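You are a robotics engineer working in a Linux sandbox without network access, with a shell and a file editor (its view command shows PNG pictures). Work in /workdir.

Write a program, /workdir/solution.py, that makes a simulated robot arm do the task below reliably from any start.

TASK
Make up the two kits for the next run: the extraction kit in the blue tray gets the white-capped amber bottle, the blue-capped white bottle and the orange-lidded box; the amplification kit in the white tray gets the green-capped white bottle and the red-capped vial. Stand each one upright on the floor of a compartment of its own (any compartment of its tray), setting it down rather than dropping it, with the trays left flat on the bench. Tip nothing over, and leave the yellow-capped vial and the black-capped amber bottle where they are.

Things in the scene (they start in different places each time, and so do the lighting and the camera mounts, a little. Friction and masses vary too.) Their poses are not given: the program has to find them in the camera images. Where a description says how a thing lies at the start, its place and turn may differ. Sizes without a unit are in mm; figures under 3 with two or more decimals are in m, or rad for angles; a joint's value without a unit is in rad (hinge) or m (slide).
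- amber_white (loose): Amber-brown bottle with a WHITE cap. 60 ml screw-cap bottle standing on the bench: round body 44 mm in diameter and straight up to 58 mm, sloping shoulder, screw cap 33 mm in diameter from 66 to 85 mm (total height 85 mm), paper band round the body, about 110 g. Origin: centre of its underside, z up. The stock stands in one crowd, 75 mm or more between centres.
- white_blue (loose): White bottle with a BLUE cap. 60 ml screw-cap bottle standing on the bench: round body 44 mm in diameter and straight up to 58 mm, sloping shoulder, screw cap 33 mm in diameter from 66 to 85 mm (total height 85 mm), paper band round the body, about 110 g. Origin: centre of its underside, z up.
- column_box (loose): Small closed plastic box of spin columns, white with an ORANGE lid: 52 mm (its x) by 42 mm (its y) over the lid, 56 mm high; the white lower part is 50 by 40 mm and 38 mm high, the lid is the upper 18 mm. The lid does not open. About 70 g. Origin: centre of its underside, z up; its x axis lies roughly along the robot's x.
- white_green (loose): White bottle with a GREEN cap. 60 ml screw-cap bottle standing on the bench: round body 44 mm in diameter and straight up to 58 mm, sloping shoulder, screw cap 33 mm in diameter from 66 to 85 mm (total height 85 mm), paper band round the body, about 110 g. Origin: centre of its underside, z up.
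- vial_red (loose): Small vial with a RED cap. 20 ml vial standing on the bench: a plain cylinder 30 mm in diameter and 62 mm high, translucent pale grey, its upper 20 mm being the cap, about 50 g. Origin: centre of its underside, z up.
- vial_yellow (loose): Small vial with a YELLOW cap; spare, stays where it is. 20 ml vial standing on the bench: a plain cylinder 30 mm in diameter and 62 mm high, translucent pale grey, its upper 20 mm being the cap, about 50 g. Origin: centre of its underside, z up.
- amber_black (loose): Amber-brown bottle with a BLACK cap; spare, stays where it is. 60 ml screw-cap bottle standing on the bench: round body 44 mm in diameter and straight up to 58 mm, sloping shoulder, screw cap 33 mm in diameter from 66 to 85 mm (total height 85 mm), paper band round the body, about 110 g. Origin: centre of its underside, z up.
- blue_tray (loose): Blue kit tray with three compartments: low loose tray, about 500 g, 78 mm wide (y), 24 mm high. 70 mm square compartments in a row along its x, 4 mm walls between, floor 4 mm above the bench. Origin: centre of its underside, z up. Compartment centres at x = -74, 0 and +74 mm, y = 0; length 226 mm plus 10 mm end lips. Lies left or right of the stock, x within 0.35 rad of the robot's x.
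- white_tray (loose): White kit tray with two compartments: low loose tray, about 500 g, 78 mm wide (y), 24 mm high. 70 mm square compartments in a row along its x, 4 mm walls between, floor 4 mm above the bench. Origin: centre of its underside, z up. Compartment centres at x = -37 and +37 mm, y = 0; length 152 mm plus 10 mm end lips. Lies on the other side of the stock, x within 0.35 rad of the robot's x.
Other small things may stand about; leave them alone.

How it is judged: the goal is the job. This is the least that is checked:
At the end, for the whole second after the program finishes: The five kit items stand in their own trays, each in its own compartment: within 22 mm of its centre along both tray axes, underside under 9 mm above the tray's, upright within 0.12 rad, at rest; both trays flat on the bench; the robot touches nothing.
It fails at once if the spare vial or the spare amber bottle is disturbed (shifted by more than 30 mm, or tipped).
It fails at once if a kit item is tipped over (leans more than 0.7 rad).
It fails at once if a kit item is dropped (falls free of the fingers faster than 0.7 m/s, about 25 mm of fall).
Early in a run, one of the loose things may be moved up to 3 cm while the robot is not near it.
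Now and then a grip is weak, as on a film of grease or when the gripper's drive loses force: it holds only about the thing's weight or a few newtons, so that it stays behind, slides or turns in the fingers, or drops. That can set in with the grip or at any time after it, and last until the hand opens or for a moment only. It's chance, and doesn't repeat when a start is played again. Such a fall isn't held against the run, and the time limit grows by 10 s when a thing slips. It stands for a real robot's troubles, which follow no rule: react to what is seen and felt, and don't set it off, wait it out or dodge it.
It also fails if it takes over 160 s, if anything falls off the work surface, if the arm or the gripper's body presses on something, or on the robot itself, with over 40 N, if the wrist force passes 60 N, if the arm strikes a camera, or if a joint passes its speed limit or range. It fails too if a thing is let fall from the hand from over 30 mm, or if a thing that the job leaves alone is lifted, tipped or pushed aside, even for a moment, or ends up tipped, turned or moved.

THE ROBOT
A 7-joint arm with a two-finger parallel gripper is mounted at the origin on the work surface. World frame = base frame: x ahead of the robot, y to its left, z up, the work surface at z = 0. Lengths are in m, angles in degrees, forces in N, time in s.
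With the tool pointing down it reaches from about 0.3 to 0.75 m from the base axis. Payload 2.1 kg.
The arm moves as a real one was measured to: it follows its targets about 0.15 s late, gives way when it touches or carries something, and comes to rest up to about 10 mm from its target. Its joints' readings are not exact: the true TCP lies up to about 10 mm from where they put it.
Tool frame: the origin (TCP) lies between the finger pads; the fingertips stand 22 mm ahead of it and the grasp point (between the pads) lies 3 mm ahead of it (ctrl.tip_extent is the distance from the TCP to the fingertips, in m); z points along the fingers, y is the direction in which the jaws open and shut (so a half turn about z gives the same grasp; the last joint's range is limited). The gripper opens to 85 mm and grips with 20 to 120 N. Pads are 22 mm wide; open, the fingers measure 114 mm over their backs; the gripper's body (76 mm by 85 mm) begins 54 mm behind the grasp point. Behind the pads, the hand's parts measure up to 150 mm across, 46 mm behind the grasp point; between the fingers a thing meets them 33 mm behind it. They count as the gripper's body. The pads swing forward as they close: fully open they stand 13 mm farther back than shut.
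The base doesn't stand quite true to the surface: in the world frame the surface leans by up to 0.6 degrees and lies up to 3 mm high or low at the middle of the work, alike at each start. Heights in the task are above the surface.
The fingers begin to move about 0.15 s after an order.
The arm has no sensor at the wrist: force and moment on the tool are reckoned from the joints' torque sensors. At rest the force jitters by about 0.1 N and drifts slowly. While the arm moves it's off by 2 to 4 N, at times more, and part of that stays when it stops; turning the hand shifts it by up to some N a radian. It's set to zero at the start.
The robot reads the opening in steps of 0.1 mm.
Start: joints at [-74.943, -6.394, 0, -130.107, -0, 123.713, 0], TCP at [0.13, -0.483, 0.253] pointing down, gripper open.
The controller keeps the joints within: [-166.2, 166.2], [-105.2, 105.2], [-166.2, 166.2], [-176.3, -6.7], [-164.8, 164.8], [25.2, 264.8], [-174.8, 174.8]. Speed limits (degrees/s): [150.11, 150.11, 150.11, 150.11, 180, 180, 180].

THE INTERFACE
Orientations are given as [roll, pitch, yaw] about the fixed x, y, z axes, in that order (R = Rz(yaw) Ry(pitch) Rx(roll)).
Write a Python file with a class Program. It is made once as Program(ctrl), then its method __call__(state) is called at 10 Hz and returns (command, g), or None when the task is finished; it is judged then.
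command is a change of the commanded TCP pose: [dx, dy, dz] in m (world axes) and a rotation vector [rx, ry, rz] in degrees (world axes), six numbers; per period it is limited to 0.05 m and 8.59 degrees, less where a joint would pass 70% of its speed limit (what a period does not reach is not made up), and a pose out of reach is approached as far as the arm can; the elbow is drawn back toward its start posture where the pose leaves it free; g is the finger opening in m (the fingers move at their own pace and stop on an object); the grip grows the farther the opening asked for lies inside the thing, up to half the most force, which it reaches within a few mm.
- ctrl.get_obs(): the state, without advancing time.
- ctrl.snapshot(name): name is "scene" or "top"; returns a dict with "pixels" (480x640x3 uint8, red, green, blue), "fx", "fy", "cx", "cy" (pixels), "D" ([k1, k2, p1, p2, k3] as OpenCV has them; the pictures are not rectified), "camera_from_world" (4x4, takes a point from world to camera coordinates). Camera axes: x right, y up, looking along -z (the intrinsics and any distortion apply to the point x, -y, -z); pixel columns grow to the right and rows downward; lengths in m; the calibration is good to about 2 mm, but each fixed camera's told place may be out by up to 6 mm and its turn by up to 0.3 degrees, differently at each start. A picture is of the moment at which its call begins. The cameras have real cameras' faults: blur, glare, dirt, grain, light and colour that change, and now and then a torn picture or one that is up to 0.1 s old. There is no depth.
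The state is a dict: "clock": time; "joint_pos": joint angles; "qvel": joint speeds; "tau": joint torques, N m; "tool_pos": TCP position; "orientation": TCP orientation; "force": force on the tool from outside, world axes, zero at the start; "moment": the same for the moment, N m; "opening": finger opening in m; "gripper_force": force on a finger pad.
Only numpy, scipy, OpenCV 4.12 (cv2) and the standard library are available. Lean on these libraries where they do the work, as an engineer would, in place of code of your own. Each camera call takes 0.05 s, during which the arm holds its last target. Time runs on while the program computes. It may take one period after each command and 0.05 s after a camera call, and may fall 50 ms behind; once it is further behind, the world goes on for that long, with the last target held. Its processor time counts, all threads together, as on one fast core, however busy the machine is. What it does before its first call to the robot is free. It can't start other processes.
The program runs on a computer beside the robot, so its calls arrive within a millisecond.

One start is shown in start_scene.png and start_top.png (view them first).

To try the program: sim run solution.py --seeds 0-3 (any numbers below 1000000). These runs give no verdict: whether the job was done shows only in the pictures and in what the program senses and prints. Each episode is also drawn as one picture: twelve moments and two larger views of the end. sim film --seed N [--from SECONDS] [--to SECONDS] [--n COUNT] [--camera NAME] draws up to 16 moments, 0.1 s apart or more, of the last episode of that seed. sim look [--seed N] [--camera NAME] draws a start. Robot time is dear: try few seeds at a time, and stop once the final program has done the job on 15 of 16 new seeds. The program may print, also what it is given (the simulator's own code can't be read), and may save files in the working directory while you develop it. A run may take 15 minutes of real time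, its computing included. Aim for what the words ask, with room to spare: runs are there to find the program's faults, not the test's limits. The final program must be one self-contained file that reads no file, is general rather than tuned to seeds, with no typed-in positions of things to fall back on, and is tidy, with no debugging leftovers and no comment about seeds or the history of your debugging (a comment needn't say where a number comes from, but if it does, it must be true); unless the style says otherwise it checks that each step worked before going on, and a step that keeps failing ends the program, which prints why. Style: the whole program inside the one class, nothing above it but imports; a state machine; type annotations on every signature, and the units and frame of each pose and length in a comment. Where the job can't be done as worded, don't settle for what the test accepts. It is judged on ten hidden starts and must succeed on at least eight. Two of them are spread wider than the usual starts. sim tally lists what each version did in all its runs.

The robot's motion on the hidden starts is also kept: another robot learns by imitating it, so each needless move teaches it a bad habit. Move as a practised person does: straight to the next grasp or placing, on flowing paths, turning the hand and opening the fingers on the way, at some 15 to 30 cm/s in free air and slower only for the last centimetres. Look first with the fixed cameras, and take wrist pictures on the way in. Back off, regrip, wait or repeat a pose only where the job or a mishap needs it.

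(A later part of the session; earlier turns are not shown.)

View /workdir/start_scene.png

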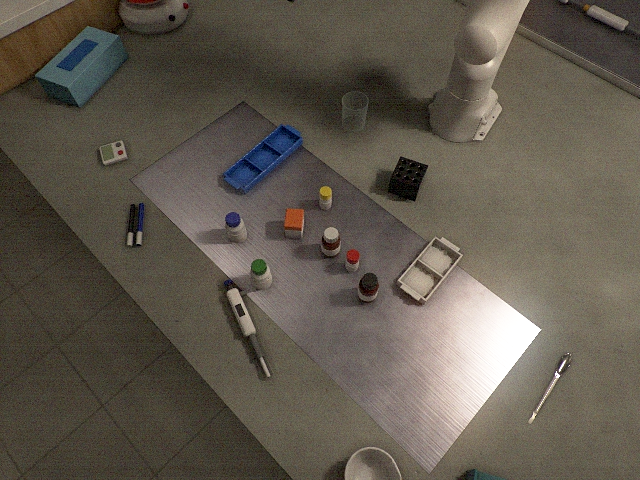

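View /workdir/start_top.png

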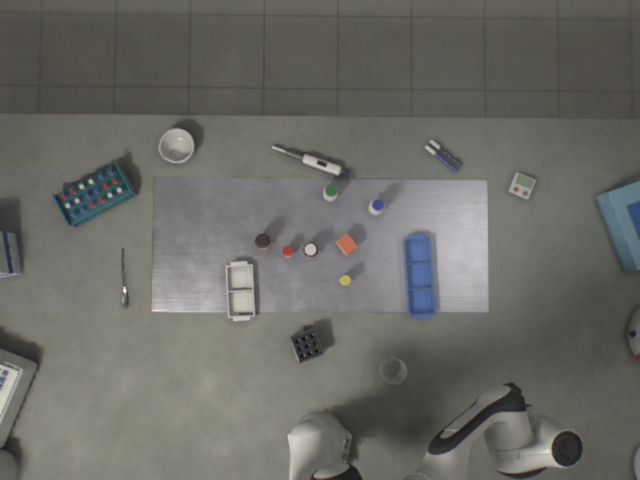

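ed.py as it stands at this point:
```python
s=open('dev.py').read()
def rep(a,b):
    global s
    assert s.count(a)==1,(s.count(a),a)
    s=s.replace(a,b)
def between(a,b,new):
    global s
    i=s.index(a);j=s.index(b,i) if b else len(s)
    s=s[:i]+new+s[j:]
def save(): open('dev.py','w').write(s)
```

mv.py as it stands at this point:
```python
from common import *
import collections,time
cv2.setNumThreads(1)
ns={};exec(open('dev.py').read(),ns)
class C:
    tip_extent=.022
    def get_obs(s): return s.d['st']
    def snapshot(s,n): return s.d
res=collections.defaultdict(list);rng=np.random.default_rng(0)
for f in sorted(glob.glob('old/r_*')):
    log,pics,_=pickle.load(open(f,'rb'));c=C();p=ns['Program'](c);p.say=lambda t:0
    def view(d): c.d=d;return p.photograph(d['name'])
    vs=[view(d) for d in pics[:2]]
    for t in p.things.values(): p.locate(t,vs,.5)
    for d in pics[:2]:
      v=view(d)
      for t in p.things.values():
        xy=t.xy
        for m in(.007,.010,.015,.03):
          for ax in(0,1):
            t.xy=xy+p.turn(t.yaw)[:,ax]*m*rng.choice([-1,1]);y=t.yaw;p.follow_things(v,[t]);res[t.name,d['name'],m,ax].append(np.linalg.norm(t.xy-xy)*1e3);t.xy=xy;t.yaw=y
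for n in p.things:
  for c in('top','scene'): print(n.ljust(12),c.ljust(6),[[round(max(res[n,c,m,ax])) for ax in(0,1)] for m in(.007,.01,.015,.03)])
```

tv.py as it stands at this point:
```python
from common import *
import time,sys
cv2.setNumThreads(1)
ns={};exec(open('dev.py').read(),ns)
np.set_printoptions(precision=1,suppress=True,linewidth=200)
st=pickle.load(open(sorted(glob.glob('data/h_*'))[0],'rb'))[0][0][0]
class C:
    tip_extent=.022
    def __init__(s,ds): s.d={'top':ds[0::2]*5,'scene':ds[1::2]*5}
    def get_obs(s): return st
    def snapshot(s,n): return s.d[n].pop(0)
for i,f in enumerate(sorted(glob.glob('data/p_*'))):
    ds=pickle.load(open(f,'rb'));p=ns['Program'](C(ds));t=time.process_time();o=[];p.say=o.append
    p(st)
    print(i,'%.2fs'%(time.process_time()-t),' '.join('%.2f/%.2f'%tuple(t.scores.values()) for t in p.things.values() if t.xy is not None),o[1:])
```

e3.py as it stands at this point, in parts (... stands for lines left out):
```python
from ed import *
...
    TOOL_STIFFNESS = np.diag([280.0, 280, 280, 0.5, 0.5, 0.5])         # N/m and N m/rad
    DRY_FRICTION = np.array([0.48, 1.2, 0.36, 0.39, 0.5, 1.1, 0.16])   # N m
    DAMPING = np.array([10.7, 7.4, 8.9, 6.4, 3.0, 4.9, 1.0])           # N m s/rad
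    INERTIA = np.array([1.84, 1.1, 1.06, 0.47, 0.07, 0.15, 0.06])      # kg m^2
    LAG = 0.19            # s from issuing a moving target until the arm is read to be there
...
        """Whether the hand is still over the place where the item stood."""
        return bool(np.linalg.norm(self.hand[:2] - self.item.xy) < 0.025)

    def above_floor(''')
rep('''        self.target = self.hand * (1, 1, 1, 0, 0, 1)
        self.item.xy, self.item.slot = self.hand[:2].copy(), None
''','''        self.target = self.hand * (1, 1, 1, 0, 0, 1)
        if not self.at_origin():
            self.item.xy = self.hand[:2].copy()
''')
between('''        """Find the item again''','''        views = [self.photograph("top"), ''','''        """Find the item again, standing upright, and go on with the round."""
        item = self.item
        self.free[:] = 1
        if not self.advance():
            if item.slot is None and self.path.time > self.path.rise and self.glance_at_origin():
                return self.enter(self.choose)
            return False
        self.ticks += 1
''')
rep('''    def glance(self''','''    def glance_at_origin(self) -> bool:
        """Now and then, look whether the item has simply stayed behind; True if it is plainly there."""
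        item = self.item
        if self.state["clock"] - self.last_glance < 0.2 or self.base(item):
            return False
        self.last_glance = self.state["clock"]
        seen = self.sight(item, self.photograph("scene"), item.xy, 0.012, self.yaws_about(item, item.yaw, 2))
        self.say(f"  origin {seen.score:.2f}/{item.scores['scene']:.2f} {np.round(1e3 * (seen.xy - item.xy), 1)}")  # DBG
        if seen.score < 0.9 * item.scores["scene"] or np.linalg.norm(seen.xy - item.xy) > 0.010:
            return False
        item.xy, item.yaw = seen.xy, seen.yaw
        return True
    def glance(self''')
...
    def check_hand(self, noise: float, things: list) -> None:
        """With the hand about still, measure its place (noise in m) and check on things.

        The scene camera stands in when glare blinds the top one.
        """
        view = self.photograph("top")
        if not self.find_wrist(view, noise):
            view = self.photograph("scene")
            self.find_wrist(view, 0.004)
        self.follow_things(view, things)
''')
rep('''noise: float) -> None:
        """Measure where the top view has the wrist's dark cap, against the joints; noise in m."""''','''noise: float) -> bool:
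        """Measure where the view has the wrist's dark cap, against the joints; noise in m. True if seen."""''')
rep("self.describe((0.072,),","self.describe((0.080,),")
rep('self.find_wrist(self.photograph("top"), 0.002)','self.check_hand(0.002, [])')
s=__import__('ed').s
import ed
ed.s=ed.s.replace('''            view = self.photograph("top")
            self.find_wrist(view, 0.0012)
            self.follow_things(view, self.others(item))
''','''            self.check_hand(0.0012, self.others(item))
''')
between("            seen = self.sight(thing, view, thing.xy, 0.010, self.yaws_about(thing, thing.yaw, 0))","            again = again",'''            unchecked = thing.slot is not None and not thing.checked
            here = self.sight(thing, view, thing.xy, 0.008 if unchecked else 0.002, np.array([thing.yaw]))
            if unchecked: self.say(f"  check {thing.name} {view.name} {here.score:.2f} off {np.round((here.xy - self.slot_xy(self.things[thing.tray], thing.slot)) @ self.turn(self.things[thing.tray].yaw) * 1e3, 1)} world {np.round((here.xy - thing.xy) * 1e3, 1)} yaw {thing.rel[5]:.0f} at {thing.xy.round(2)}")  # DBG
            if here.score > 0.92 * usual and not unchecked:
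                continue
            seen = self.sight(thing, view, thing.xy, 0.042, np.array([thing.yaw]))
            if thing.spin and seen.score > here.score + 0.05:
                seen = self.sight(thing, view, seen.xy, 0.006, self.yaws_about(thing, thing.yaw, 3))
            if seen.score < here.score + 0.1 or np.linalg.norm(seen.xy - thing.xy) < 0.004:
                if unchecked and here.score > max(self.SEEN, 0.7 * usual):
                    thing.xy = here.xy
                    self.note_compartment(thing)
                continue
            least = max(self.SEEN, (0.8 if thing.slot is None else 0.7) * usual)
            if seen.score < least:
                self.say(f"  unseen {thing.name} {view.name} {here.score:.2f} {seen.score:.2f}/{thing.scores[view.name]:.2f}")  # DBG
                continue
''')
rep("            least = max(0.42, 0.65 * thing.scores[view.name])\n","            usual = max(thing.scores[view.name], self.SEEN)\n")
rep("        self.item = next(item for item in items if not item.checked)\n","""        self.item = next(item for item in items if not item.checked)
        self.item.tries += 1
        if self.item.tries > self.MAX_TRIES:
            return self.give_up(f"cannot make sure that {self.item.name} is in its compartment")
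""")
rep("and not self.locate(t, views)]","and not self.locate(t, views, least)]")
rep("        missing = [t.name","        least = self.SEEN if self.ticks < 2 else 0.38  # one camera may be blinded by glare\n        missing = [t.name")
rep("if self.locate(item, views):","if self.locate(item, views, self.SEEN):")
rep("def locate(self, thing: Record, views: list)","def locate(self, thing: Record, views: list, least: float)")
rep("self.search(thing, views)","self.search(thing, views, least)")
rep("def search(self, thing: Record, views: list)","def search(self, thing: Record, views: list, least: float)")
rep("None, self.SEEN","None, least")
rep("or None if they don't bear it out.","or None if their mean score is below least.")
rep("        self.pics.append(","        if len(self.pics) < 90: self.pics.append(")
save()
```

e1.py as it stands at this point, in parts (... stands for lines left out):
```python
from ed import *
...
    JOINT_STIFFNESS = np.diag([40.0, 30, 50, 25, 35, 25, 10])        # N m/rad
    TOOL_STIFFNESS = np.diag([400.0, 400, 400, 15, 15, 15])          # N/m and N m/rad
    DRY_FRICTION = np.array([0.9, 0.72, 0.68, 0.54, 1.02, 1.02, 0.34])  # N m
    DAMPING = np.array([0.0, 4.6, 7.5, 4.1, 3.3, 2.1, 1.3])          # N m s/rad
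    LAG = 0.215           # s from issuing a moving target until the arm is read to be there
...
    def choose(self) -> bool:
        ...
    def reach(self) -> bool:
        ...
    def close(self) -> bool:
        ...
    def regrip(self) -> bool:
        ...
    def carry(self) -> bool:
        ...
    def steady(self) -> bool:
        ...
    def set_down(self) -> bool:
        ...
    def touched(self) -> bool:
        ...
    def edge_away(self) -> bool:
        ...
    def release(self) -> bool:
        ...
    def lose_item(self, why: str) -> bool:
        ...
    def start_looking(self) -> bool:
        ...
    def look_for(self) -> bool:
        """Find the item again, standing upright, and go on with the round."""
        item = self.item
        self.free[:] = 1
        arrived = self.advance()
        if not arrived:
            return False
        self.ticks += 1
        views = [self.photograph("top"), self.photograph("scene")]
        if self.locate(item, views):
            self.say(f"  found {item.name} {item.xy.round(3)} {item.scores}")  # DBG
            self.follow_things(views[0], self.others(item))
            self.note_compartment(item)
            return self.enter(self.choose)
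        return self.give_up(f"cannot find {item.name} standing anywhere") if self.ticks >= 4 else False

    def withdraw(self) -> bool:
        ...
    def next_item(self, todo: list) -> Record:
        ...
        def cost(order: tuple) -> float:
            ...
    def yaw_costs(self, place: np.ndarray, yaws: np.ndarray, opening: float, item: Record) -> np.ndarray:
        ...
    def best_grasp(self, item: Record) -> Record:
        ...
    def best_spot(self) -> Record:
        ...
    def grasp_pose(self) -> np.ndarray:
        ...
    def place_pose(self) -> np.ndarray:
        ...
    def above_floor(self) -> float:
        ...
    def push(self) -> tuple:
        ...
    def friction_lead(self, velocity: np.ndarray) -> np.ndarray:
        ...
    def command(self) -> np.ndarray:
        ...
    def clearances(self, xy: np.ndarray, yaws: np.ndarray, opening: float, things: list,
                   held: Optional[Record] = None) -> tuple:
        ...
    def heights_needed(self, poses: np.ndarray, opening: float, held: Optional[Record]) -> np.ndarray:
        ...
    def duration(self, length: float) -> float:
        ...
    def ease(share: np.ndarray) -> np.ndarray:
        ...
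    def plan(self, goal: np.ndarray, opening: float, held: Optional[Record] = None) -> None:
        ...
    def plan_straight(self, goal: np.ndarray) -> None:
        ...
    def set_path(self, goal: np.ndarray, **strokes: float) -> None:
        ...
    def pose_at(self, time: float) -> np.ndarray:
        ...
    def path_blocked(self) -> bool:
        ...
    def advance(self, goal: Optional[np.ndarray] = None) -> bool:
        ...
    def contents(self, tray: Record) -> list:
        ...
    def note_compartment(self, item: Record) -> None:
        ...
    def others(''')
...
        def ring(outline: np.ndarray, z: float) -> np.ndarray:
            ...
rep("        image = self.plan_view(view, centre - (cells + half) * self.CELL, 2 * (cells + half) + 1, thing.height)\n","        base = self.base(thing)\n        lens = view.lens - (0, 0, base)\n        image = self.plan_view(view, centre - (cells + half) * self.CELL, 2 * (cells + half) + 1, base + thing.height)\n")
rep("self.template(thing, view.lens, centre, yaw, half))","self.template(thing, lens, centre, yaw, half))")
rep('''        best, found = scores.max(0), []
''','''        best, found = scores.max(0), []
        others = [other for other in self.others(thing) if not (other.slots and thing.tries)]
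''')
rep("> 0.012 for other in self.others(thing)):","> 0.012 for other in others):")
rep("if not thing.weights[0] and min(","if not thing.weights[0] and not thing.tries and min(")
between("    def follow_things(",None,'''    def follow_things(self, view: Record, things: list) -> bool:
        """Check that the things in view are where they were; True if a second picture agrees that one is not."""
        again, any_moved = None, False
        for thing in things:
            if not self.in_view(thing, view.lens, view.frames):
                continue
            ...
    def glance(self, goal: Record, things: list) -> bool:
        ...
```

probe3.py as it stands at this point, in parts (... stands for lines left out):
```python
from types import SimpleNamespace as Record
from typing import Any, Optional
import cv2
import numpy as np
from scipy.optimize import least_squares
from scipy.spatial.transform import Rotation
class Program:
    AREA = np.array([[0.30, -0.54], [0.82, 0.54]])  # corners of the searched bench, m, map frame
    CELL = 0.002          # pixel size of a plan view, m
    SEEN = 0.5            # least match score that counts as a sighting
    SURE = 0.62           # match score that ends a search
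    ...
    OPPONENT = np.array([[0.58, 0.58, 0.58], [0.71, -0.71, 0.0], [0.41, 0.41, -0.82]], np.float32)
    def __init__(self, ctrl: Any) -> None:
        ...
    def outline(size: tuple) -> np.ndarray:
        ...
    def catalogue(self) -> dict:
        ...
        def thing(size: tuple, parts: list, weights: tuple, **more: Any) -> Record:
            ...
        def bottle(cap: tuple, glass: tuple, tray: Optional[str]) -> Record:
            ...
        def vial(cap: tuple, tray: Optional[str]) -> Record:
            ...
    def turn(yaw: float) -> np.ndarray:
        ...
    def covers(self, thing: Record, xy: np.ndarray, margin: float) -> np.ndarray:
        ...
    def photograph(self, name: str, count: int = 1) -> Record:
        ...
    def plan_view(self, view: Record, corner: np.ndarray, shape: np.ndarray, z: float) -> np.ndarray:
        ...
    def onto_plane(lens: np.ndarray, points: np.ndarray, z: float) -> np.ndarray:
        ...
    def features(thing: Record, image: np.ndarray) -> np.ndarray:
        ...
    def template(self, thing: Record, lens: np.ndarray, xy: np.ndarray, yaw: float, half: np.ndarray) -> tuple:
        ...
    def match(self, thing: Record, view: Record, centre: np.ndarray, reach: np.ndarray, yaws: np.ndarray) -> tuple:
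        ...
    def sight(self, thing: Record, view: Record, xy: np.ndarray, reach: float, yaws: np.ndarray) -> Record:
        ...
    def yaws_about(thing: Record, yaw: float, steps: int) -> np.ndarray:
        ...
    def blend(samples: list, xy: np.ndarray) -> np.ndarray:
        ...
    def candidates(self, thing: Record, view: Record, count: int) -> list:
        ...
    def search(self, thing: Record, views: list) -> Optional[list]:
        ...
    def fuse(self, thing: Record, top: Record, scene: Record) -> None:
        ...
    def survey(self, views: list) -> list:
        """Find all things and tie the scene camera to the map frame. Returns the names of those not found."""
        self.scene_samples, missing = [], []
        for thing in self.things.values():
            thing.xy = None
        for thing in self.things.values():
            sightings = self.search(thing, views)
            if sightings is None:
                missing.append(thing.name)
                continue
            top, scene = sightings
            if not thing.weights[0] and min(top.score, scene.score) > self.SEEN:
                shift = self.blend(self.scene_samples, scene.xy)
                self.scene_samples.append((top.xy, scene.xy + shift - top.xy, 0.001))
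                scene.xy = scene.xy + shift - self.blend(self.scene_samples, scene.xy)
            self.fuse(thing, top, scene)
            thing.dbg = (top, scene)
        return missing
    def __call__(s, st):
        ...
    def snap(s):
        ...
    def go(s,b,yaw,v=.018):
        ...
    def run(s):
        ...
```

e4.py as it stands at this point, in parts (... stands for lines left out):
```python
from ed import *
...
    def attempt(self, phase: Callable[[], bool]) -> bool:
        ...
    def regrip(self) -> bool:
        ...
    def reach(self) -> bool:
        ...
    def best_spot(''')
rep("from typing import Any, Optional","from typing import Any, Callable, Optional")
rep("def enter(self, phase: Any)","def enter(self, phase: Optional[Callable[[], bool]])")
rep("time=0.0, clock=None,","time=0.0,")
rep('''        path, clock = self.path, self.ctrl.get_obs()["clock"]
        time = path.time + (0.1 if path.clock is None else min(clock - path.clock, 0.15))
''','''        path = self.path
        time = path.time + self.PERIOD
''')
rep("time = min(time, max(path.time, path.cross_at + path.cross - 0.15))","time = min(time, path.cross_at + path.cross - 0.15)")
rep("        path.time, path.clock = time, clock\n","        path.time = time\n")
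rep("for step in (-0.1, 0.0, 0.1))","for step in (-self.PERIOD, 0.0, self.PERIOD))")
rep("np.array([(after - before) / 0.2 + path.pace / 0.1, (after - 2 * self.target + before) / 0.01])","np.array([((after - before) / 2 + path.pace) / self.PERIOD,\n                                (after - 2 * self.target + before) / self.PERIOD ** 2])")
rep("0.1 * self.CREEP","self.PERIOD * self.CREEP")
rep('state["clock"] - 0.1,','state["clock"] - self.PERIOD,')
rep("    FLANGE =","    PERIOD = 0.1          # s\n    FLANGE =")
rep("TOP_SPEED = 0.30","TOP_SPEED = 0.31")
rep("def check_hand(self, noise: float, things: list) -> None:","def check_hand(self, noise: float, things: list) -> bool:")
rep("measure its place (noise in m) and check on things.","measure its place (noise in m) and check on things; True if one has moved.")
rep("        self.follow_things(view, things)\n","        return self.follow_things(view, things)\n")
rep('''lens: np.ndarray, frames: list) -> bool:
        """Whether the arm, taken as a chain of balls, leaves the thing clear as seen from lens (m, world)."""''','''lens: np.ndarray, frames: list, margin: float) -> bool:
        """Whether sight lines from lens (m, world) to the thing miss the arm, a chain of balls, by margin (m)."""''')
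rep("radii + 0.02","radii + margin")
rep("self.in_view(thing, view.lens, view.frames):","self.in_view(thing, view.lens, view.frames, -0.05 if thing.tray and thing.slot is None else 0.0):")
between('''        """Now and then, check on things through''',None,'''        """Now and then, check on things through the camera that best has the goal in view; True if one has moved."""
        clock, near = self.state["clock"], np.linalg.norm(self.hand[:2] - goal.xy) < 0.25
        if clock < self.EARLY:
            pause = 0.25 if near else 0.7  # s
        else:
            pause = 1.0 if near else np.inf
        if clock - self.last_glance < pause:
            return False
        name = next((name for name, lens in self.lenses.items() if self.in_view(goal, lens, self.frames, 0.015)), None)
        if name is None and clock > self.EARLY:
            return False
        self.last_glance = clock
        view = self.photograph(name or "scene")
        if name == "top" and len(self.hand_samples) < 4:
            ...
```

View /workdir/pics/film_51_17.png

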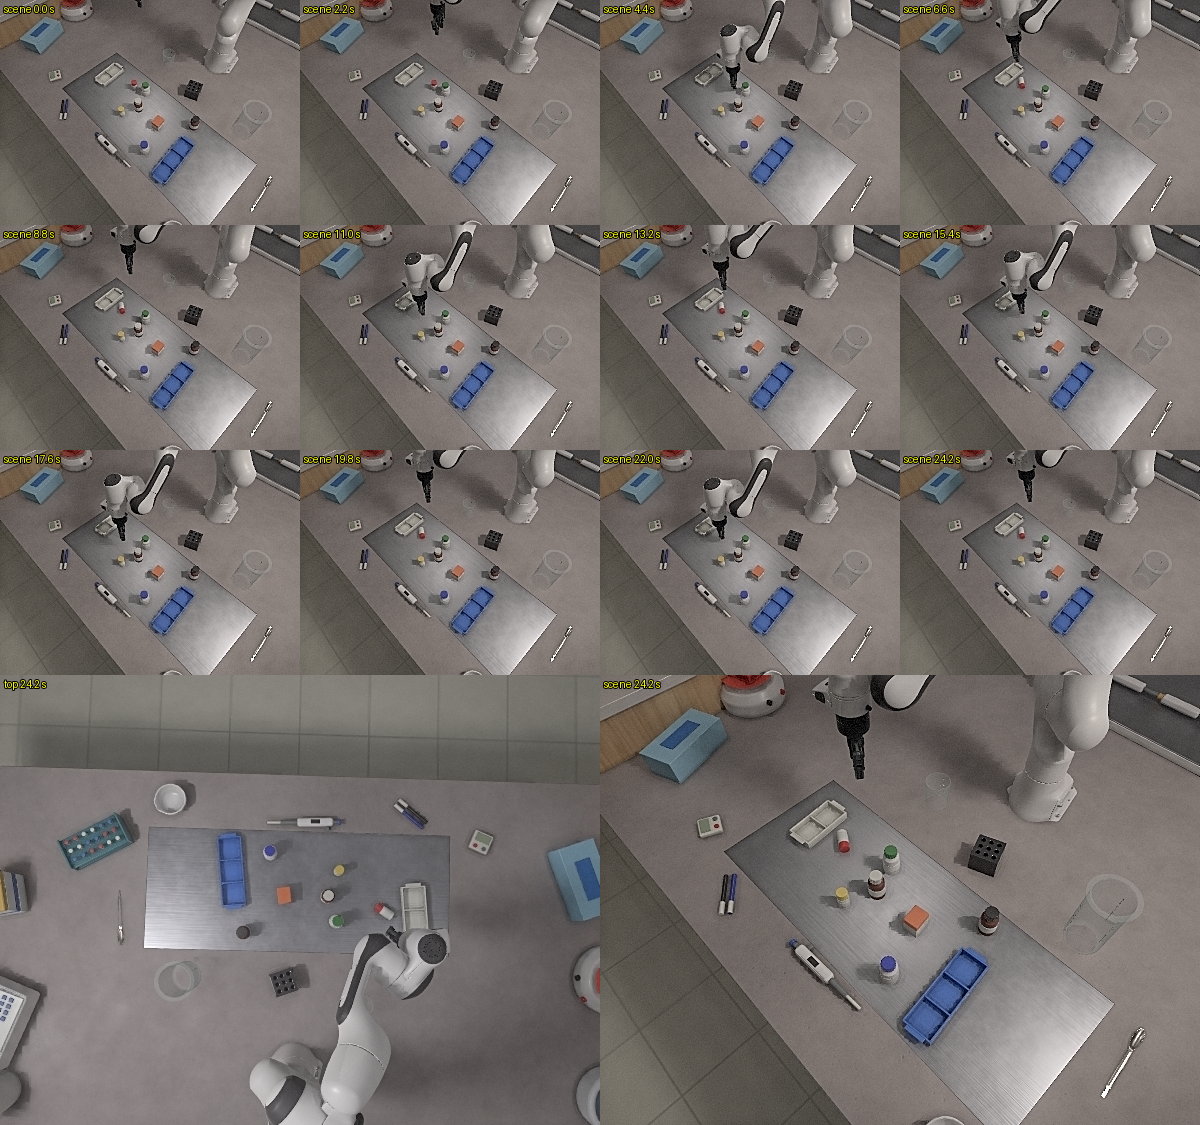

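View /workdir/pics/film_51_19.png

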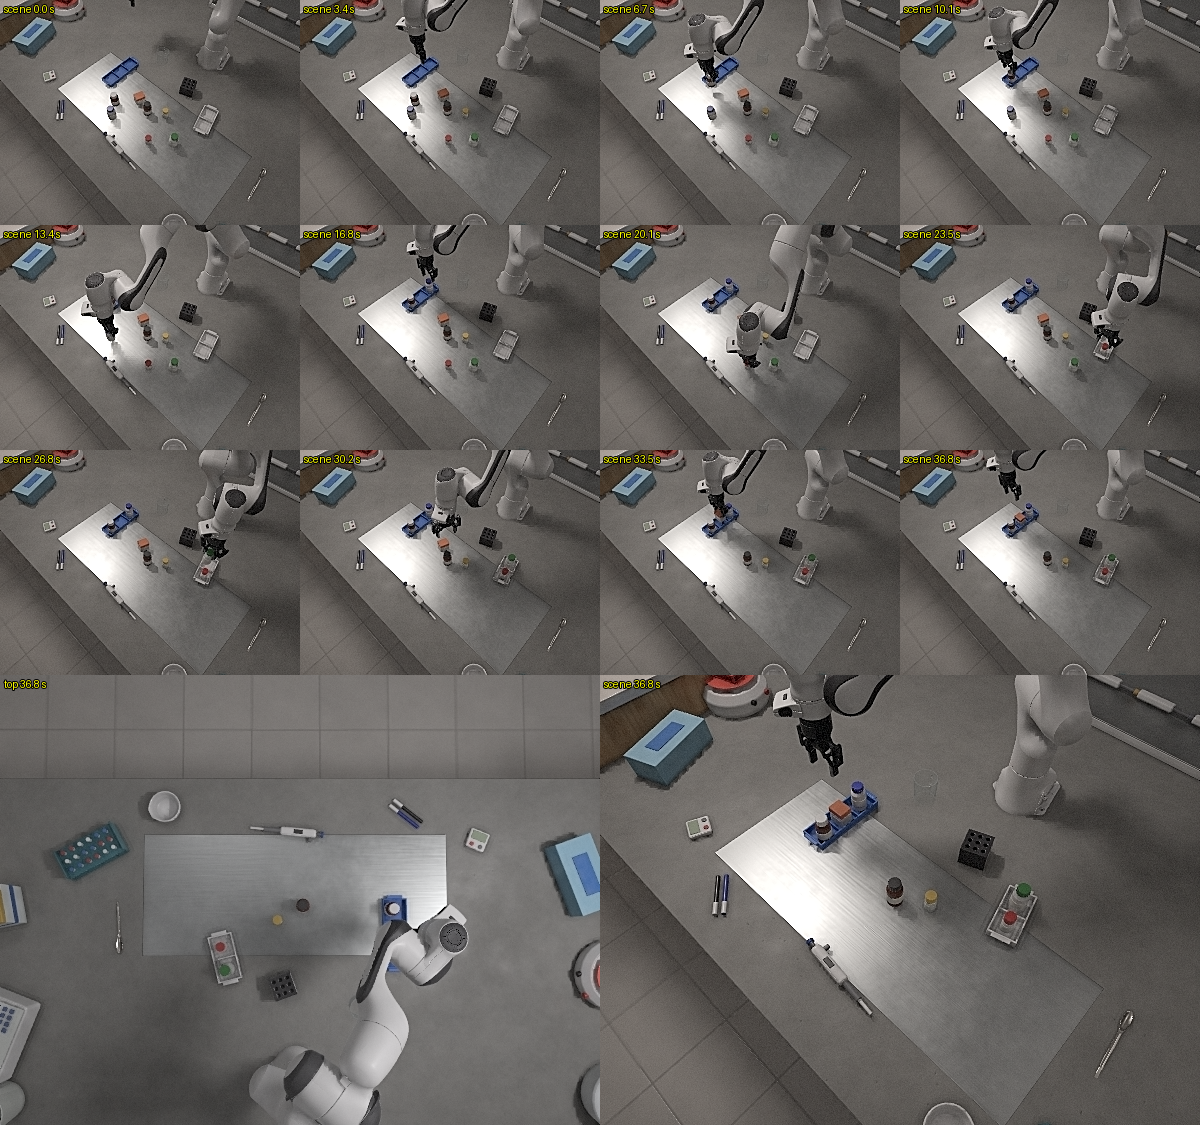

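```bash
cd /workdir; cat > e7.py <<'E'
from ed import *
rep('''        if not self.at_origin():
            self.item.xy = self.hand[:2].copy()
''','''        self.item.left_behind = self.phase == self.steady and self.at_origin()
        if not self.at_origin():
            self.item.xy = self.hand[:2].copy()
''')
rep("checked=False, tries=0,","checked=False, left_behind=False, tries=0,")
rep("if item.slot is None and self.path.time > self.path.rise and","if item.left_behind and self.path.time > self.path.rise and")
rep("        item.xy, item.yaw = seen.xy, seen.yaw\n        return True","        item.xy, item.yaw, item.left_behind = seen.xy, seen.yaw, False\n        return True")
rep('''        if self.locate(item, views, self.SEEN):
''','''        sightings = self.search(item, views, self.SEEN)
        if sightings is not None and self.stands(*sightings):
            item.xy, item.yaw, item.left_behind = sightings[0].xy, sightings[0].yaw, False
''')
rep('''f"cannot find {item.name} standing anywhere")''','''f"{item.name} is not seen standing anywhere; it may have fallen over")''')
rep('''    def locate(''','''    def stands(self, top: Record, scene: Record) -> bool:
        """Whether two sightings meet at the item's full height, as they do only if it is upright."""
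        return bool(min(top.score, scene.score) > self.SEEN and np.linalg.norm(top.xy - scene.xy) < 0.006)

    def locate(''')
rep("if not thing.weights[0] and not thing.tries and min(","if not thing.weights[0] and min(")
rep("        places = [self.slot_xy(thing, k) for k in range(len(thing.slots))] or [thing.xy]\n",
"""        places = [thing.xy]
        if thing.slots:
            places = thing.xy + np.outer(np.linspace(-0.5, 0.5, 4) * thing.size[0], self.turn(thing.yaw)[:, 0])
""")
rep("usual = max(thing.scores[view.name], self.SEEN)","usual = thing.scores[view.name]\n            gain = 0.05 if thing.name == \"blue_tray\" else 0.1  # a long plain blob's score changes slowly")
rep("if here.score > 0.92 * usual and not unchecked:","if here.score > usual - gain / 2 and not unchecked:")
rep("if thing.spin and seen.score > here.score + 0.05:","if thing.spin and seen.score > here.score + gain / 2:")
rep("if seen.score < here.score + 0.1 or","if seen.score < here.score + gain or")
rep("least = max(self.SEEN, (0.8 if thing.slot is None else 0.7) * usual)","least = max(0.4 if thing.slots else self.SEEN, (0.8 if thing.slot is None else 0.7) * usual)")
between("        name = next((name for name","        self.last_glance = clock",'''        names = [name for name, lens in self.lenses.items()
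                 if goal.scores[name] > 0.6 and self.in_view(goal, lens, self.frames, 0.015)]
        if not names and clock > self.EARLY:
            return False
''')
rep('''        view = self.photograph(name or "scene")
        if name == "top" and''','''        view = self.photograph((names or ["scene"])[0])
        if view.name == "top" and''')
save()
E
python3 e7.py; python3 mv.py | grep tray;  python3 tv.py | cut -c1-10 | tr '\n' ' '; grep -v '# DBG' dev.py > solution.py; cat solution.py
```

```text
blue_tray    top    [[7, 0], [0, 0], [0, 0], [0, 0]]
blue_tray    scene  [[7, 0], [0, 0], [1, 1], [0, 1]]
white_tray   top    [[2, 2], [2, 2], [2, 2], [2, 2]]
white_tray   scene  [[2, 2], [2, 2], [2, 2], [2, 2]]
0 1.80s 0. 1 1.03s 0. 2 1.90s 0. 3 0.97s 0. 4 1.34s 0. 5 1.12s 0. 6 1.62s 0. 7 2.31s 0. 8 1.01s 0. 9 1.79s 0. 10 1.01s 0 11 0.96s 0 12 1.67s 0 13 1.34s 0 14 0.90s 0 15 0.90s 0 import itertools
from types import SimpleNamespace as Record
from typing import Any, Callable, Optional

import cv2
import numpy as np
from scipy import fft
from scipy.spatial.transform import Rotation


class Program:
    """Make up the two kits: a state machine that finds, picks and sets down the five items.

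    Frames: "world" is the robot's base frame, with z = 0 on the bench. "map" is the world as the top
    camera sees it, a few mm aside. Things are found and paths planned in the map frame; the dark cap on
    the robot's wrist, seen by the same camera, ties the hand to it.
    A "pose" is [x, y, z (m), tilt about x, tilt about y, yaw (degrees)] of the TCP, pointing down.
    """

    # Arm: modified Denavit-Hartenberg rows (a in m, d in m, alpha in degrees), the last ending at the TCP.
    LINKS = ((0, 0.333, 0), (0, 0, -90), (0, 0.316, 90), (0.0825, 0, 90), (-0.0825, 0.384, -90),
             (0, 0, 90), (0.088, 0.2584, 90))
    # True joint angles less the readings, degrees, calibrated from pictures of the arm and touches on the bench.
    JOINT_OFFSETS = np.array([-0.05, 0.39, 0.22, -0.19, 1.3, -0.15, 0.0])
    # The arm gives way to its own friction and inertia; this model of that is fitted to its recorded motion.
    JOINT_STIFFNESS = np.diag([98.0, 63, 94, 29, 31, 45, 10])          # N m/rad
    TOOL_STIFFNESS = np.diag([280.0, 280, 280, 0.5, 0.5, 0.5])         # N/m and N m/rad
    DRY_FRICTION = np.array([0.48, 1.2, 0.36, 0.39, 0.5, 1.1, 0.16])   # N m
    DAMPING = np.array([10.7, 7.4, 8.9, 6.4, 3.0, 4.9, 1.0])           # N m s/rad
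    INERTIA = np.array([1.84, 1.1, 1.06, 0.47, 0.07, 0.15, 0.06])      # kg m^2
    LAG = 0.19            # s from issuing a moving target until the arm is read to be there
    PERIOD = 0.1          # s
    FLANGE = 0.151        # flange behind the TCP, m
    PAD_AHEAD = 0.003     # grasp point ahead of the TCP, m

    AREA = np.array([[0.30, -0.54], [0.82, 0.54]])  # corners of the searched bench, m, map frame
    CELL = 0.002          # pixel size of a plan view, m
    SEEN = 0.5            # least match score that counts as a sighting
    SURE = 0.65           # match score that ends a search
    # Rows turn red, green, blue into brightness and two colour differences.
    OPPONENT = np.array([[0.58, 0.58, 0.58], [0.71, -0.71, 0.0], [0.41, 0.41, -0.82]], np.float32)

    FLOOR = 0.004         # tray floor above the bench, m
    TALLEST = 0.085       # of the things on the bench, m
    CLUTTER_X = 0.35      # m, world: nearer the base than this, things may stand that are not looked for
    CLUTTER_HEIGHT = 0.105  # allowed for those, m
    SIDE_ROOM = 0.020     # kept beside things in passing, m
    HEAD_ROOM = 0.016     # kept above things in passing, m
    TOP_SPEED = 0.31      # m/s
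    ACCELERATION = 0.9    # m/s^2
    TURN_SPEED = 70.0     # degrees/s
    CREEP = 0.020         # m/s, for the last millimetres of setting down
    FIRM = 35.0           # N on a pad, below which a grip is weak
    EARLY = 15.0          # s during which things are watched most closely for being moved
    MAX_TRIES = 5         # per item

    def __init__(self, ctrl: Any) -> None:
        self.ctrl = ctrl
        self.things = self.catalogue()
        self.scene_samples: list = []   # where the scene camera sees things, less the map frame
        self.hand_samples: list = []    # where the map frame has the hand, less the world
        self.lenses: dict = {}          # place of each camera, m, world
        self.state: dict = {}
        self.frames: list = []          # of the links, m, world
        self.hand = np.zeros(6)         # pose reached, map frame
        self.target = np.zeros(6)       # pose wanted now, map frame
        self.motion = np.zeros((2, 6))  # the target's velocity and acceleration, per s and per s^2
        self.misreading = np.zeros(6)   # pose in the map frame less the pose the robot reports
        self.drift = np.zeros(6)        # pose reached less pose aimed at, beyond what the friction model explains
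        self.commanded = np.zeros(6)    # pose last commanded, in the robot's own reckoning
        self.aims: list = []            # recent (clock in s, target less drift in the map frame)
        self.feel: list = []            # recent (hand height in m, force in N, moment in N m), world axes
        self.free = np.ones(3)          # 1 for each world axis along which nothing holds the hand
        self.opening = 0.085            # finger opening asked for, m
        self.path: Optional[Record] = None
        self.item: Optional[Record] = None   # the item being dealt with
        self.grasp: Optional[Record] = None  # how it is, or will be, held
        self.spot: Optional[Record] = None   # where it is being taken
        self.last_glance = 0.0          # s
        self.enter(self.survey)

    def __call__(self, state: dict) -> Optional[tuple]:
        """Run the current phase; a phase returns True to hand over at once to the one it has entered."""
        self.sense(state)
        while self.phase is not None and self.phase():
            pass
        return None if self.phase is None else (self.command(), self.opening)

    def enter(self, phase: Optional[Callable[[], bool]]) -> bool:
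        """Switch to a phase (None ends the program)."""
        self.phase, self.ticks = phase, 0
        return True

    def say(self, text: str) -> None:
        print(f"[{self.state['clock']:5.1f} s] {text}")

    def give_up(self, reason: str) -> bool:
        self.say(f"stopped: {reason}")
        return self.enter(None)

    # ------------------------------------------------------------------ phases

    def survey(self) -> bool:
        """Find everything with the fixed cameras before moving."""
        views = [self.photograph("top", 3), self.photograph("scene", 3)]
        self.lenses = {view.name: view.lens for view in views}
        least = self.SEEN if self.ticks < 2 else 0.38  # one camera may be blinded by glare
        missing = [t.name for t in self.things.values() if t.xy is None and not self.locate(t, views, least)]
        self.ticks += 1
        if missing:
            return self.give_up(f"cannot find {', '.join(missing)}") if self.ticks >= 5 else False
        self.find_wrist(views[0], 0.003)
        return self.enter(self.choose)

    def choose(self) -> bool:
        """Set out for the next item, or withdraw if none is left."""
        todo = [thing for thing in self.things.values() if thing.tray and thing.slot is None]
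        if not todo:
            aside = 0.10 if self.target[1] > 0 else 0.04  # m, out of the scene camera's way
            self.plan(np.r_[self.target[0], self.target[1] - aside, 0.19, 0, 0, self.target[5]], self.opening)
            return self.enter(self.withdraw)
        self.item = self.next_item(todo)
        self.grasp = self.best_grasp(self.item)
        self.plan(self.grasp_pose(), self.grasp.opening)
        return self.attempt(self.reach)

    def attempt(self, phase: Callable[[], bool]) -> bool:
        """Enter a phase as one more try with the item, unless it has had too many."""
        self.item.tries += 1
        if self.item.tries > self.MAX_TRIES:
            return self.give_up(f"{self.item.name} is not seen in its compartment after {self.MAX_TRIES} tries")
        return self.enter(phase)

    def regrip(self) -> bool:
        """Take a fresh grip on the item, which stands between the fingers."""
        self.opening = self.grasp.opening
        self.plan_straight(self.grasp_pose())
        return self.attempt(self.reach)

    def reach(self) -> bool:
        """Go to the item, setting the fingers on the way and watching for things that have been moved."""
        path, moved = self.path, False
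        self.free[:] = 1
        if path.time > min(path.cross_at + 0.2, path.fall_at):
            self.opening = self.grasp.opening
        if path.time < path.cross_at + path.cross:
            moved = self.glance(self.item, self.others(None))
        elif self.ticks == 0:
            self.ticks = 1
            moved = self.check_hand(0.002, self.others(None))
        if moved:
            self.review_grasp()
        if path.time > path.fall_at + 0.4 and self.push()[0][2] > 10:
            return self.lose_item(f"the fingers met something over {self.item.name}")
        goal = self.grasp_pose()
        arrived = self.advance(goal)
        ready = (np.linalg.norm(self.hand[:2] - goal[:2]) < 0.004 and self.hand[2] - goal[2] < 0.010
                 and self.state["opening"] > self.grasp.width + 0.006)
        if arrived and ready:
            return self.enter(self.close)
        if path.time > path.end + 3.0:
            return self.lose_item(f"the hand does not get to {self.item.name}")
        return False

    def close(self) -> bool:
        """Close the fingers, and check that they hold something of the item's width, firmly."""
        item, grasp, state = self.item, self.grasp, self.state
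        self.opening, self.free[:] = 0.0, 0
        self.ticks += 1
        if self.ticks == 2:
            self.check_hand(0.0012, self.others(item))
        steady = self.ticks > 3 and abs(state["opening"] - grasp.gap) < 0.0005
        fits = -0.006 < state["opening"] - grasp.width < 0.004
        grasp.gap = state["opening"]
        if fits and state["gripper_force"] > self.FIRM + 15:
            grasp.height, grasp.sag, grasp.weak = self.hand[2] - self.base(item), 0.0, False
            grasp.ahead = (item.xy - self.hand[:2]) @ self.turn(self.hand[5])[:, 0]
            self.spot = self.best_spot()
            self.plan(self.place_pose(), grasp.gap, item)
            return self.enter(self.carry)
        if not steady and self.ticks < 20:
            return False
        if not fits:
            return self.lose_item(f"the fingers closed to {1000 * grasp.gap:.0f} mm, not on {item.name}")
        self.say(f"weak grip on {item.name}")
        return self.regrip()

    def carry(self) -> bool:
        """Take the item to its spot, feeling for a slip all the way."""
        path, grasp, state = self.path, self.grasp, self.state
        self.free[:] = path.time > 0.3
        shifted = abs(state["opening"] - grasp.gap) > 0.003
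        if shifted or state["gripper_force"] < self.FIRM and not grasp.weak:
            self.say(f"the grip on {self.item.name} has slipped")
            grasp.weak, grasp.sag = True, max(grasp.sag, 0.008)
            if shifted or self.at_origin():
                return self.enter(self.steady)
        if path.cross_at < path.time < path.cross_at + path.cross:
            if self.glance(self.things[self.item.tray], self.others(self.item)) and self.path_blocked():
                self.plan(self.place_pose(), grasp.gap, self.item)
        if self.path.time > path.cross_at + path.cross and self.push()[0][2] > 8:
            return self.touched()
        if self.advance(self.place_pose()):
            self.enter(self.set_down)
        return False

    def steady(self) -> bool:
        """After a slip, halt until the fingers are still; then put down what they hold, or look for it."""
        grasp, gap = self.grasp, self.state["opening"]
        self.ticks += 1
        if self.ticks == 1:
            self.target = (self.target + self.hand * (1, 1, 1, 0, 0, 1)) / 2
        if gap < 0.022:
            return self.lose_item(f"{self.item.name} has left the fingers")
        still, grasp.gap = abs(gap - grasp.gap) < 0.001, gap
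        if not (still and self.ticks > 1) and self.ticks < 10:
            return False
        if gap < grasp.width - 0.005:
            grasp.sag = self.item.height - grasp.height + self.ctrl.tip_extent
        if self.at_origin():
            self.spot = Record(slot=None, turn=grasp.turn, nudge=np.zeros(2), bumps=[])
            self.plan_straight(self.place_pose())
        elif np.linalg.norm(self.hand[:2] - self.place_pose()[:2]) < 0.008:
            grasp.sag = min(grasp.sag, max(self.above_floor(), 0.0))
            self.plan_straight(self.place_pose())
        else:
            self.plan(self.place_pose(), grasp.width, self.item)
        return self.enter(self.carry)

    def set_down(self) -> bool:
        """Creep down until the item stands: the hand stalls and the force rises."""
        self.free[2] = 0
        self.ticks += 1
        if self.state["opening"] < 0.022:
            return self.lose_item(f"{self.item.name} has left the fingers")
        push = self.push()[0][2]
        lowest = -0.001 if self.spot.slot is None else -0.005  # m; a weak grip may slide without any push
        behind = self.hand[2] - self.target[2] - self.LAG * self.CREEP
        stalled = self.ticks > 2 and self.feel[-2][0] - self.feel[-1][0] < 0.0005 and behind > 0.001
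        if push > 5 or stalled and (push > 2 or behind > 0.004) or self.above_floor() < lowest or self.ticks > 40:
            return self.touched()
        self.target[2] -= self.PERIOD * self.CREEP
        self.motion[0, 2] = -self.CREEP
        return False

    def touched(self) -> bool:
        """Let go of the item that has met something, unless that may be a wall: then edge away and try again."""
        spot, height = self.spot, self.above_floor()
        force, moment = self.push()
        self.target[2] = self.hand[2] - 0.0005
        if spot.slot is None or height < self.grasp.sag + 0.008 or len(spot.bumps) == 2:
            return self.enter(self.release)
        self.say(f"{self.item.name} met something {1000 * height:.0f} mm above the floor")
        lever = self.grasp.height + self.FLANGE  # m from the item's underside up to where moments are reckoned
        contact = np.array([-moment[1], moment[0]]) - lever * force[:2]
        spot.nudge = spot.nudge * 0.5 - 0.006 * contact / (np.linalg.norm(contact) + 1e-9)
        spot.bumps.append(height)
        goal = self.place_pose()
        goal[2] = self.hand[2] + 0.006
        self.plan_straight(goal)
        return self.enter(self.edge_away)

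    def edge_away(self) -> bool:
        """Lift the item off what it met and shift it sideways."""
        self.free[:] = 1
        if self.advance() and self.path.time > self.path.end + 0.2:
            self.feel = self.feel[-1:]
            return self.enter(self.set_down)
        return False

    def release(self) -> bool:
        """Open the fingers clear of the item."""
        item, grasp = self.item, self.grasp
        self.opening, self.free[:] = min(grasp.width + 0.020, 0.085), 0
        self.ticks += 1
        if self.ticks == 1:
            self.check_hand(0.0012, self.others(item))
        if self.state["opening"] < grasp.width + 0.004:
            return self.give_up("the fingers do not open") if self.ticks > 30 else False
< truncated lines 284-773 >
...s(canvas.shape[:2], np.uint8)

        def ring(outline: np.ndarray, z: float) -> np.ndarray:
            points = np.c_[xy + outline @ self.turn(yaw).T, np.full(len(outline), z)]
            cells = (self.onto_plane(lens, points, thing.height) - xy) / self.CELL + half
            return np.int32(np.round((cells * fine + fine // 2) * 16))

        for outline, bottom, top, colour in thing.parts:
            paint, face = 255 * np.array(colour), ring(outline, top)
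            sides = cv2.convexHull(np.vstack([ring(outline, bottom), face]))
            cv2.fillConvexPoly(canvas, sides, (*(0.75 * paint), 255), shift=4)
            cv2.fillConvexPoly(canvas, face, (*paint, 255), shift=4)
        for item in self.contents(thing):
            outline = self.outline((np.linalg.norm(item.size) + 0.006,)) + (item.xy - thing.xy) @ self.turn(thing.yaw)
            rings = np.vstack([ring(outline, self.FLOOR), ring(outline, self.FLOOR + item.height)])
            cv2.fillConvexPoly(hidden, cv2.convexHull(rings), 1, shift=4)
        canvas = cv2.resize(canvas, None, fx=1 / fine, fy=1 / fine, interpolation=cv2.INTER_AREA)
        canvas = canvas.astype(np.float32) / 255
        mask = cv2.dilate(canvas[..., 3], cv2.getStructuringElement(cv2.MORPH_ELLIPSE, (7, 7)))
        mask *= 1 - hidden[fine // 2::fine, fine // 2::fine]
        mask /= mask.sum()
        drawing = cv2.GaussianBlur(cv2.transform(canvas[..., :3], self.OPPONENT), (0, 0), 0.7)
        drawing = self.features(thing, drawing)
        drawing -= (drawing * mask).sum((1, 2), keepdims=True)
        return drawing * mask / np.sqrt((drawing * drawing * mask).sum()), mask

    def match(self, thing: Record, view: Record, centre: np.ndarray, reach: np.ndarray, yaws: np.ndarray) -> tuple:
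        """Correlate the thing with the view within reach of centre (m, world) at each of yaws (degrees).

        Returns normalised scores[yaw, y, x], at most 1, and the place (m, world) of the first cell.
        """
        slant = np.abs(centre - view.lens[:2]) / view.lens[2] * (thing.height - min(p[1] for p in thing.parts))
        extent = np.max([np.abs(self.outline(thing.size) @ self.turn(yaw).T).max(0) for yaw in yaws], axis=0)
        half = np.ceil((extent + slant + 0.010) / self.CELL).astype(int)
        cells = np.ceil(reach / self.CELL).astype(int)
        base = self.base(thing)
        lens = view.lens - (0, 0, base)
        image = self.plan_view(view, centre - (cells + half) * self.CELL, 2 * (cells + half) + 1, base + thing.height)
        layers = self.features(thing, image)
        shape = [fft.next_fast_len(n, real=True) for n in layers.shape[1:]]
        spectra, power = fft.rfft2(layers, shape), fft.rfft2((layers * layers).sum(0), shape)
        valid = np.s_[..., :2 * cells[1] + 1, :2 * cells[0] + 1]
        scores = []
        for yaw in yaws:
            drawing, mask = (fft.rfft2(a, shape).conj() for a in self.template(thing, lens, centre, yaw, half))
            likeness = fft.irfft2((spectra * drawing).sum(0), shape)[valid]
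            spread = fft.irfft2(power * mask, shape)[valid] - (fft.irfft2(spectra * mask, shape)[valid] ** 2).sum(0)
            scores.append(likeness / np.sqrt(np.abs(spread) + 0.035 ** 2))
        return np.array(scores), centre - cells * self.CELL

    def sight(self, thing: Record, view: Record, xy: np.ndarray, reach: float, yaws: np.ndarray) -> Record:
        """The best match within reach (m) of xy: its place (m, map frame), yaw (degrees) and score."""
        shift = self.blend(self.scene_samples, xy) if view.name == "scene" else np.zeros(2)
        scores, corner = self.match(thing, view, xy + shift, np.full(2, reach), yaws)
        peak = np.array(np.unravel_index(scores.argmax(), scores.shape))
        exact = peak.astype(float)
        for axis, step in enumerate(np.eye(3, dtype=int)):
            if 0 < peak[axis] < scores.shape[axis] - 1:
                before, at, after = (scores[tuple(peak + k * step)] for k in (-1, 0, 1))
                exact[axis] += 0.5 * (after - before) / (2 * at - before - after + 1e-9)
        return Record(xy=corner + exact[:0:-1] * self.CELL - shift, score=float(scores.max()),
                      yaw=float(np.interp(exact[0], np.arange(len(yaws)), yaws)))

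    @staticmethod
    def yaws_about(thing: Record, yaw: float, steps: int) -> np.ndarray:
        """Yaws (degrees) to try on either side of yaw; a round thing needs only one."""
        if not thing.spin:
            return np.zeros(1)
        return yaw + np.arange(-steps, steps + 1) * (2.0 if thing.slots else 6.0)

    @staticmethod
    def blend(samples: list, xy: np.ndarray) -> np.ndarray:
        """A slowly varying offset at xy, regressed from samples (place, offset, noise); all m, map frame."""
        if not samples:
            return np.zeros(2)
        places, offsets, noise = (np.array(column) for column in zip(*samples))
        places = np.vstack([places, xy])
        distance = np.linalg.norm(places[:, None] - places, axis=-1)
        prior = 0.008 ** 2 + 0.003 ** 2 * np.exp(-0.5 * (distance / 0.4) ** 2)
        return prior[-1, :-1] @ np.linalg.solve(prior[:-1, :-1] + np.diag(noise ** 2), offsets)

    def candidates(self, thing: Record, view: Record) -> list:
        """The likeliest places (m, world) and yaws (degrees) on the bench, clear of the things found."""
        area, blue_tray = self.AREA.copy(), self.things["blue_tray"]
        if thing.ridges and blue_tray.xy is not None:
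            area[int(blue_tray.xy[1] > 0), 1] = 0.0
        yaws = np.zeros(1)
        if thing.slots:
            yaws = np.arange(-thing.spin, thing.spin + 1, 3.0 if thing.ridges else 9.0)
        scores, corner = self.match(thing, view, area.mean(0), np.ptp(area, axis=0) / 2, yaws)
        best, found = scores.max(0), []
        others = [other for other in self.others(thing) if not (other.slots and thing.tries)]
        for _ in range(15):
            cell = cv2.minMaxLoc(best)[3]
            xy = corner + np.array(cell) * self.CELL
            cv2.circle(best, cell, 20, -1.0, -1)
            if all(self.distance(other, xy) > 0.012 for other in others):
                found.append((xy, yaws[scores[:, cell[1], cell[0]].argmax()]))
        return found[:3]

    def search(self, thing: Record, views: list, least: float) -> Optional[list]:
        """Find the thing anywhere on the bench: one sighting per view, or None if their mean score is below least."""
        slack = 0.008 if len(self.scene_samples) > 2 else 0.022
        best, best_score = None, least
        for xy, yaw in (candidate for view in views for candidate in self.candidates(thing, view)):
            yaws = self.yaws_about(thing, yaw, 2) if thing.slots or not thing.spin else np.arange(-90.0, 90.0, 15.0)
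            sightings = [self.sight(thing, view, xy, slack, yaws) for view in views]
            score = np.mean([s.score for s in sightings])
            if score > best_score:
                best, best_score = sightings, score
            if best_score > self.SURE:
                break
        if best is None:
            return None
        yaws = self.yaws_about(thing, max((s.score, s.yaw) for s in best)[1], 2)
        return [self.sight(thing, view, s.xy, 0.004, yaws) for view, s in zip(views, best)]

    def stands(self, top: Record, scene: Record) -> bool:
        """Whether two sightings meet at the item's full height, as they do only if it is upright."""
        return bool(min(top.score, scene.score) > self.SEEN and np.linalg.norm(top.xy - scene.xy) < 0.006)

    def locate(self, thing: Record, views: list, least: float) -> bool:
        """Search both views and set the thing's pose. Colour blobs also tie the scene camera to the map."""
        sightings = self.search(thing, views, least)
        if sightings is None:
            return False
        top, scene = sightings
        if not thing.weights[0] and min(top.score, scene.score) > self.SURE:
            seen_at = scene.xy + self.blend(self.scene_samples, scene.xy)
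            self.scene_samples.append((top.xy, seen_at - top.xy, 0.001))
            scene.xy = seen_at - self.blend(self.scene_samples, top.xy)
        trust = np.maximum([top.score, scene.score], 0.05) ** 4
        thing.xy = np.average([top.xy, scene.xy], axis=0, weights=trust * (3, 1))
        thing.yaw = float(np.average([top.yaw, scene.yaw], weights=trust))
        thing.scores = {"top": top.score, "scene": scene.score}
        return True

    def in_view(self, thing: Record, lens: np.ndarray, frames: list, margin: float) -> bool:
        """Whether sight lines from lens (m, world) to the thing miss the arm, a chain of balls, by margin (m)."""
        tcp, down = frames[6][:3, 3], frames[6][:3, 2]
        joints = [frames[1][:3, 3], frames[3][:3, 3], frames[4][:3, 3], tcp - 0.30 * down, tcp - 0.03 * down]
        balls = np.vstack([np.linspace(a, b, 8) for a, b in itertools.pairwise(joints)])
        radii = np.repeat([0.09, 0.11, 0.06, 0.065], 8)
        places = [thing.xy]
        if thing.slots:
            places = thing.xy + np.outer(np.linspace(-0.5, 0.5, 4) * thing.size[0], self.turn(thing.yaw)[:, 0])
        rays = np.c_[places, np.full(len(places), thing.height)] - lens
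        rays /= np.linalg.norm(rays, axis=1, keepdims=True)
        return bool((np.linalg.norm(np.cross((balls - lens)[None], rays[:, None]), axis=-1) > radii + margin).all())

    def find_wrist(self, view: Record, noise: float) -> bool:
        """Measure where the view has the wrist's dark cap, against the joints; noise in m. True if seen."""
        up, outward = -view.frames[6][:3, 2], view.frames[5][:3, 0]
        centre = view.frames[6][:3, 3] + 0.3315 * up  # m, world
        angles = np.linspace(0, 2 * np.pi, 24, endpoint=False)
        harmonics = np.cos(np.outer(angles, np.arange(4)))
        radius = harmonics @ (0.0339, 0.0004, 0.0005, 0.0006)  # of the cap's edge, m, about the last joint's axis
        rise = harmonics @ (0.0, -0.0083, -0.0009, -0.0010)     # m, along that axis
        edge = np.c_[radius * np.cos(angles), radius * np.sin(angles), rise] @ [outward, np.cross(up, outward), up]
        outline = self.onto_plane(view.lens, centre + edge, centre[2]) - centre[:2]
        cap = self.describe((0.080,), [(outline, centre[2], centre[2], (0.1, 0.1, 0.1))], (1, 0, 0))
        seen = self.sight(cap, view, centre[:2], 0.022, np.zeros(1))
        offset = seen.xy - centre[:2]
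        surprise = np.linalg.norm(offset - self.blend(self.hand_samples, centre[:2]))
        if seen.score < 0.6 or surprise > (0.003 + noise if len(self.hand_samples) > 4 else 0.018):
            return False
        self.hand_samples.append((centre[:2], offset, noise))
        return True

    def check_hand(self, noise: float, things: list) -> bool:
        """With the hand about still, measure its place (noise in m) and check on things; True if one has moved.

        The scene camera stands in when glare blinds the top one.
        """
        view = self.photograph("top")
        if not self.find_wrist(view, noise):
            view = self.photograph("scene")
            self.find_wrist(view, 0.004)
        return self.follow_things(view, things)

    def follow_things(self, view: Record, things: list) -> bool:
        """Check that the things in view are where they were; True if a second picture agrees that one is not."""
        again, any_moved = None, False
        for thing in things:
            if not self.in_view(thing, view.lens, view.frames, -0.05 if thing.tray and thing.slot is None else 0.0):
                continue
            usual = thing.scores[view.name]
            gain = 0.05 if thing.name == "blue_tray" else 0.1  # a long plain blob's score changes slowly
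            unchecked = thing.slot is not None and not thing.checked
            here = self.sight(thing, view, thing.xy, 0.008 if unchecked else 0.002, np.array([thing.yaw]))
            if here.score > usual - gain / 2 and not unchecked:
                continue
            seen = self.sight(thing, view, thing.xy, 0.042, np.array([thing.yaw]))
            if thing.spin and seen.score > here.score + gain / 2:
                seen = self.sight(thing, view, seen.xy, 0.006, self.yaws_about(thing, thing.yaw, 3))
            if seen.score < here.score + gain or np.linalg.norm(seen.xy - thing.xy) < 0.004:
                if unchecked and here.score > max(self.SEEN, 0.7 * usual):
                    thing.xy = here.xy
                    self.note_compartment(thing)
                continue
            least = max(0.4 if thing.slots else self.SEEN, (0.8 if thing.slot is None else 0.7) * usual)
            if seen.score < least:
                continue
            again = again or self.photograph(view.name)
            second = self.sight(thing, again, seen.xy, 0.006, self.yaws_about(thing, seen.yaw, 0))
            if second.score > least and np.linalg.norm(second.xy - seen.xy) < 0.002:
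                self.say(f"{thing.name} is {1000 * np.linalg.norm(seen.xy - thing.xy):.0f} mm from where it was")
                for item in self.contents(thing):
                    item.xy, item.checked = item.xy + seen.xy - thing.xy, False
                thing.xy, thing.yaw, any_moved = seen.xy, seen.yaw, True
                self.note_compartment(thing)
        return any_moved

    def glance_at_origin(self) -> bool:
        """Now and then, look whether the item has simply stayed behind; True if it is plainly there."""
        item = self.item
        if self.state["clock"] - self.last_glance < 0.2 or self.base(item):
            return False
        self.last_glance = self.state["clock"]
        seen = self.sight(item, self.photograph("scene"), item.xy, 0.012, self.yaws_about(item, item.yaw, 2))
        if seen.score < 0.9 * item.scores["scene"] or np.linalg.norm(seen.xy - item.xy) > 0.010:
            return False
        item.xy, item.yaw, item.left_behind = seen.xy, seen.yaw, False
        return True

    def glance(self, goal: Record, things: list) -> bool:
        """Now and then, check on things through the camera that best has the goal in view; True if one has moved."""
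        clock, near = self.state["clock"], np.linalg.norm(self.hand[:2] - goal.xy) < 0.25
        if clock < self.EARLY:
            pause = 0.25 if near else 0.7  # s
        else:
            pause = 1.0 if near else np.inf
        if clock - self.last_glance < pause:
            return False
        names = [name for name, lens in self.lenses.items()
                 if goal.scores[name] > 0.6 and self.in_view(goal, lens, self.frames, 0.015)]
        if not names and clock > self.EARLY:
            return False
        self.last_glance = clock
        view = self.photograph((names or ["scene"])[0])
        if view.name == "top" and len(self.hand_samples) < 4:
            self.find_wrist(view, 0.005)
        return self.follow_things(view, things)
```

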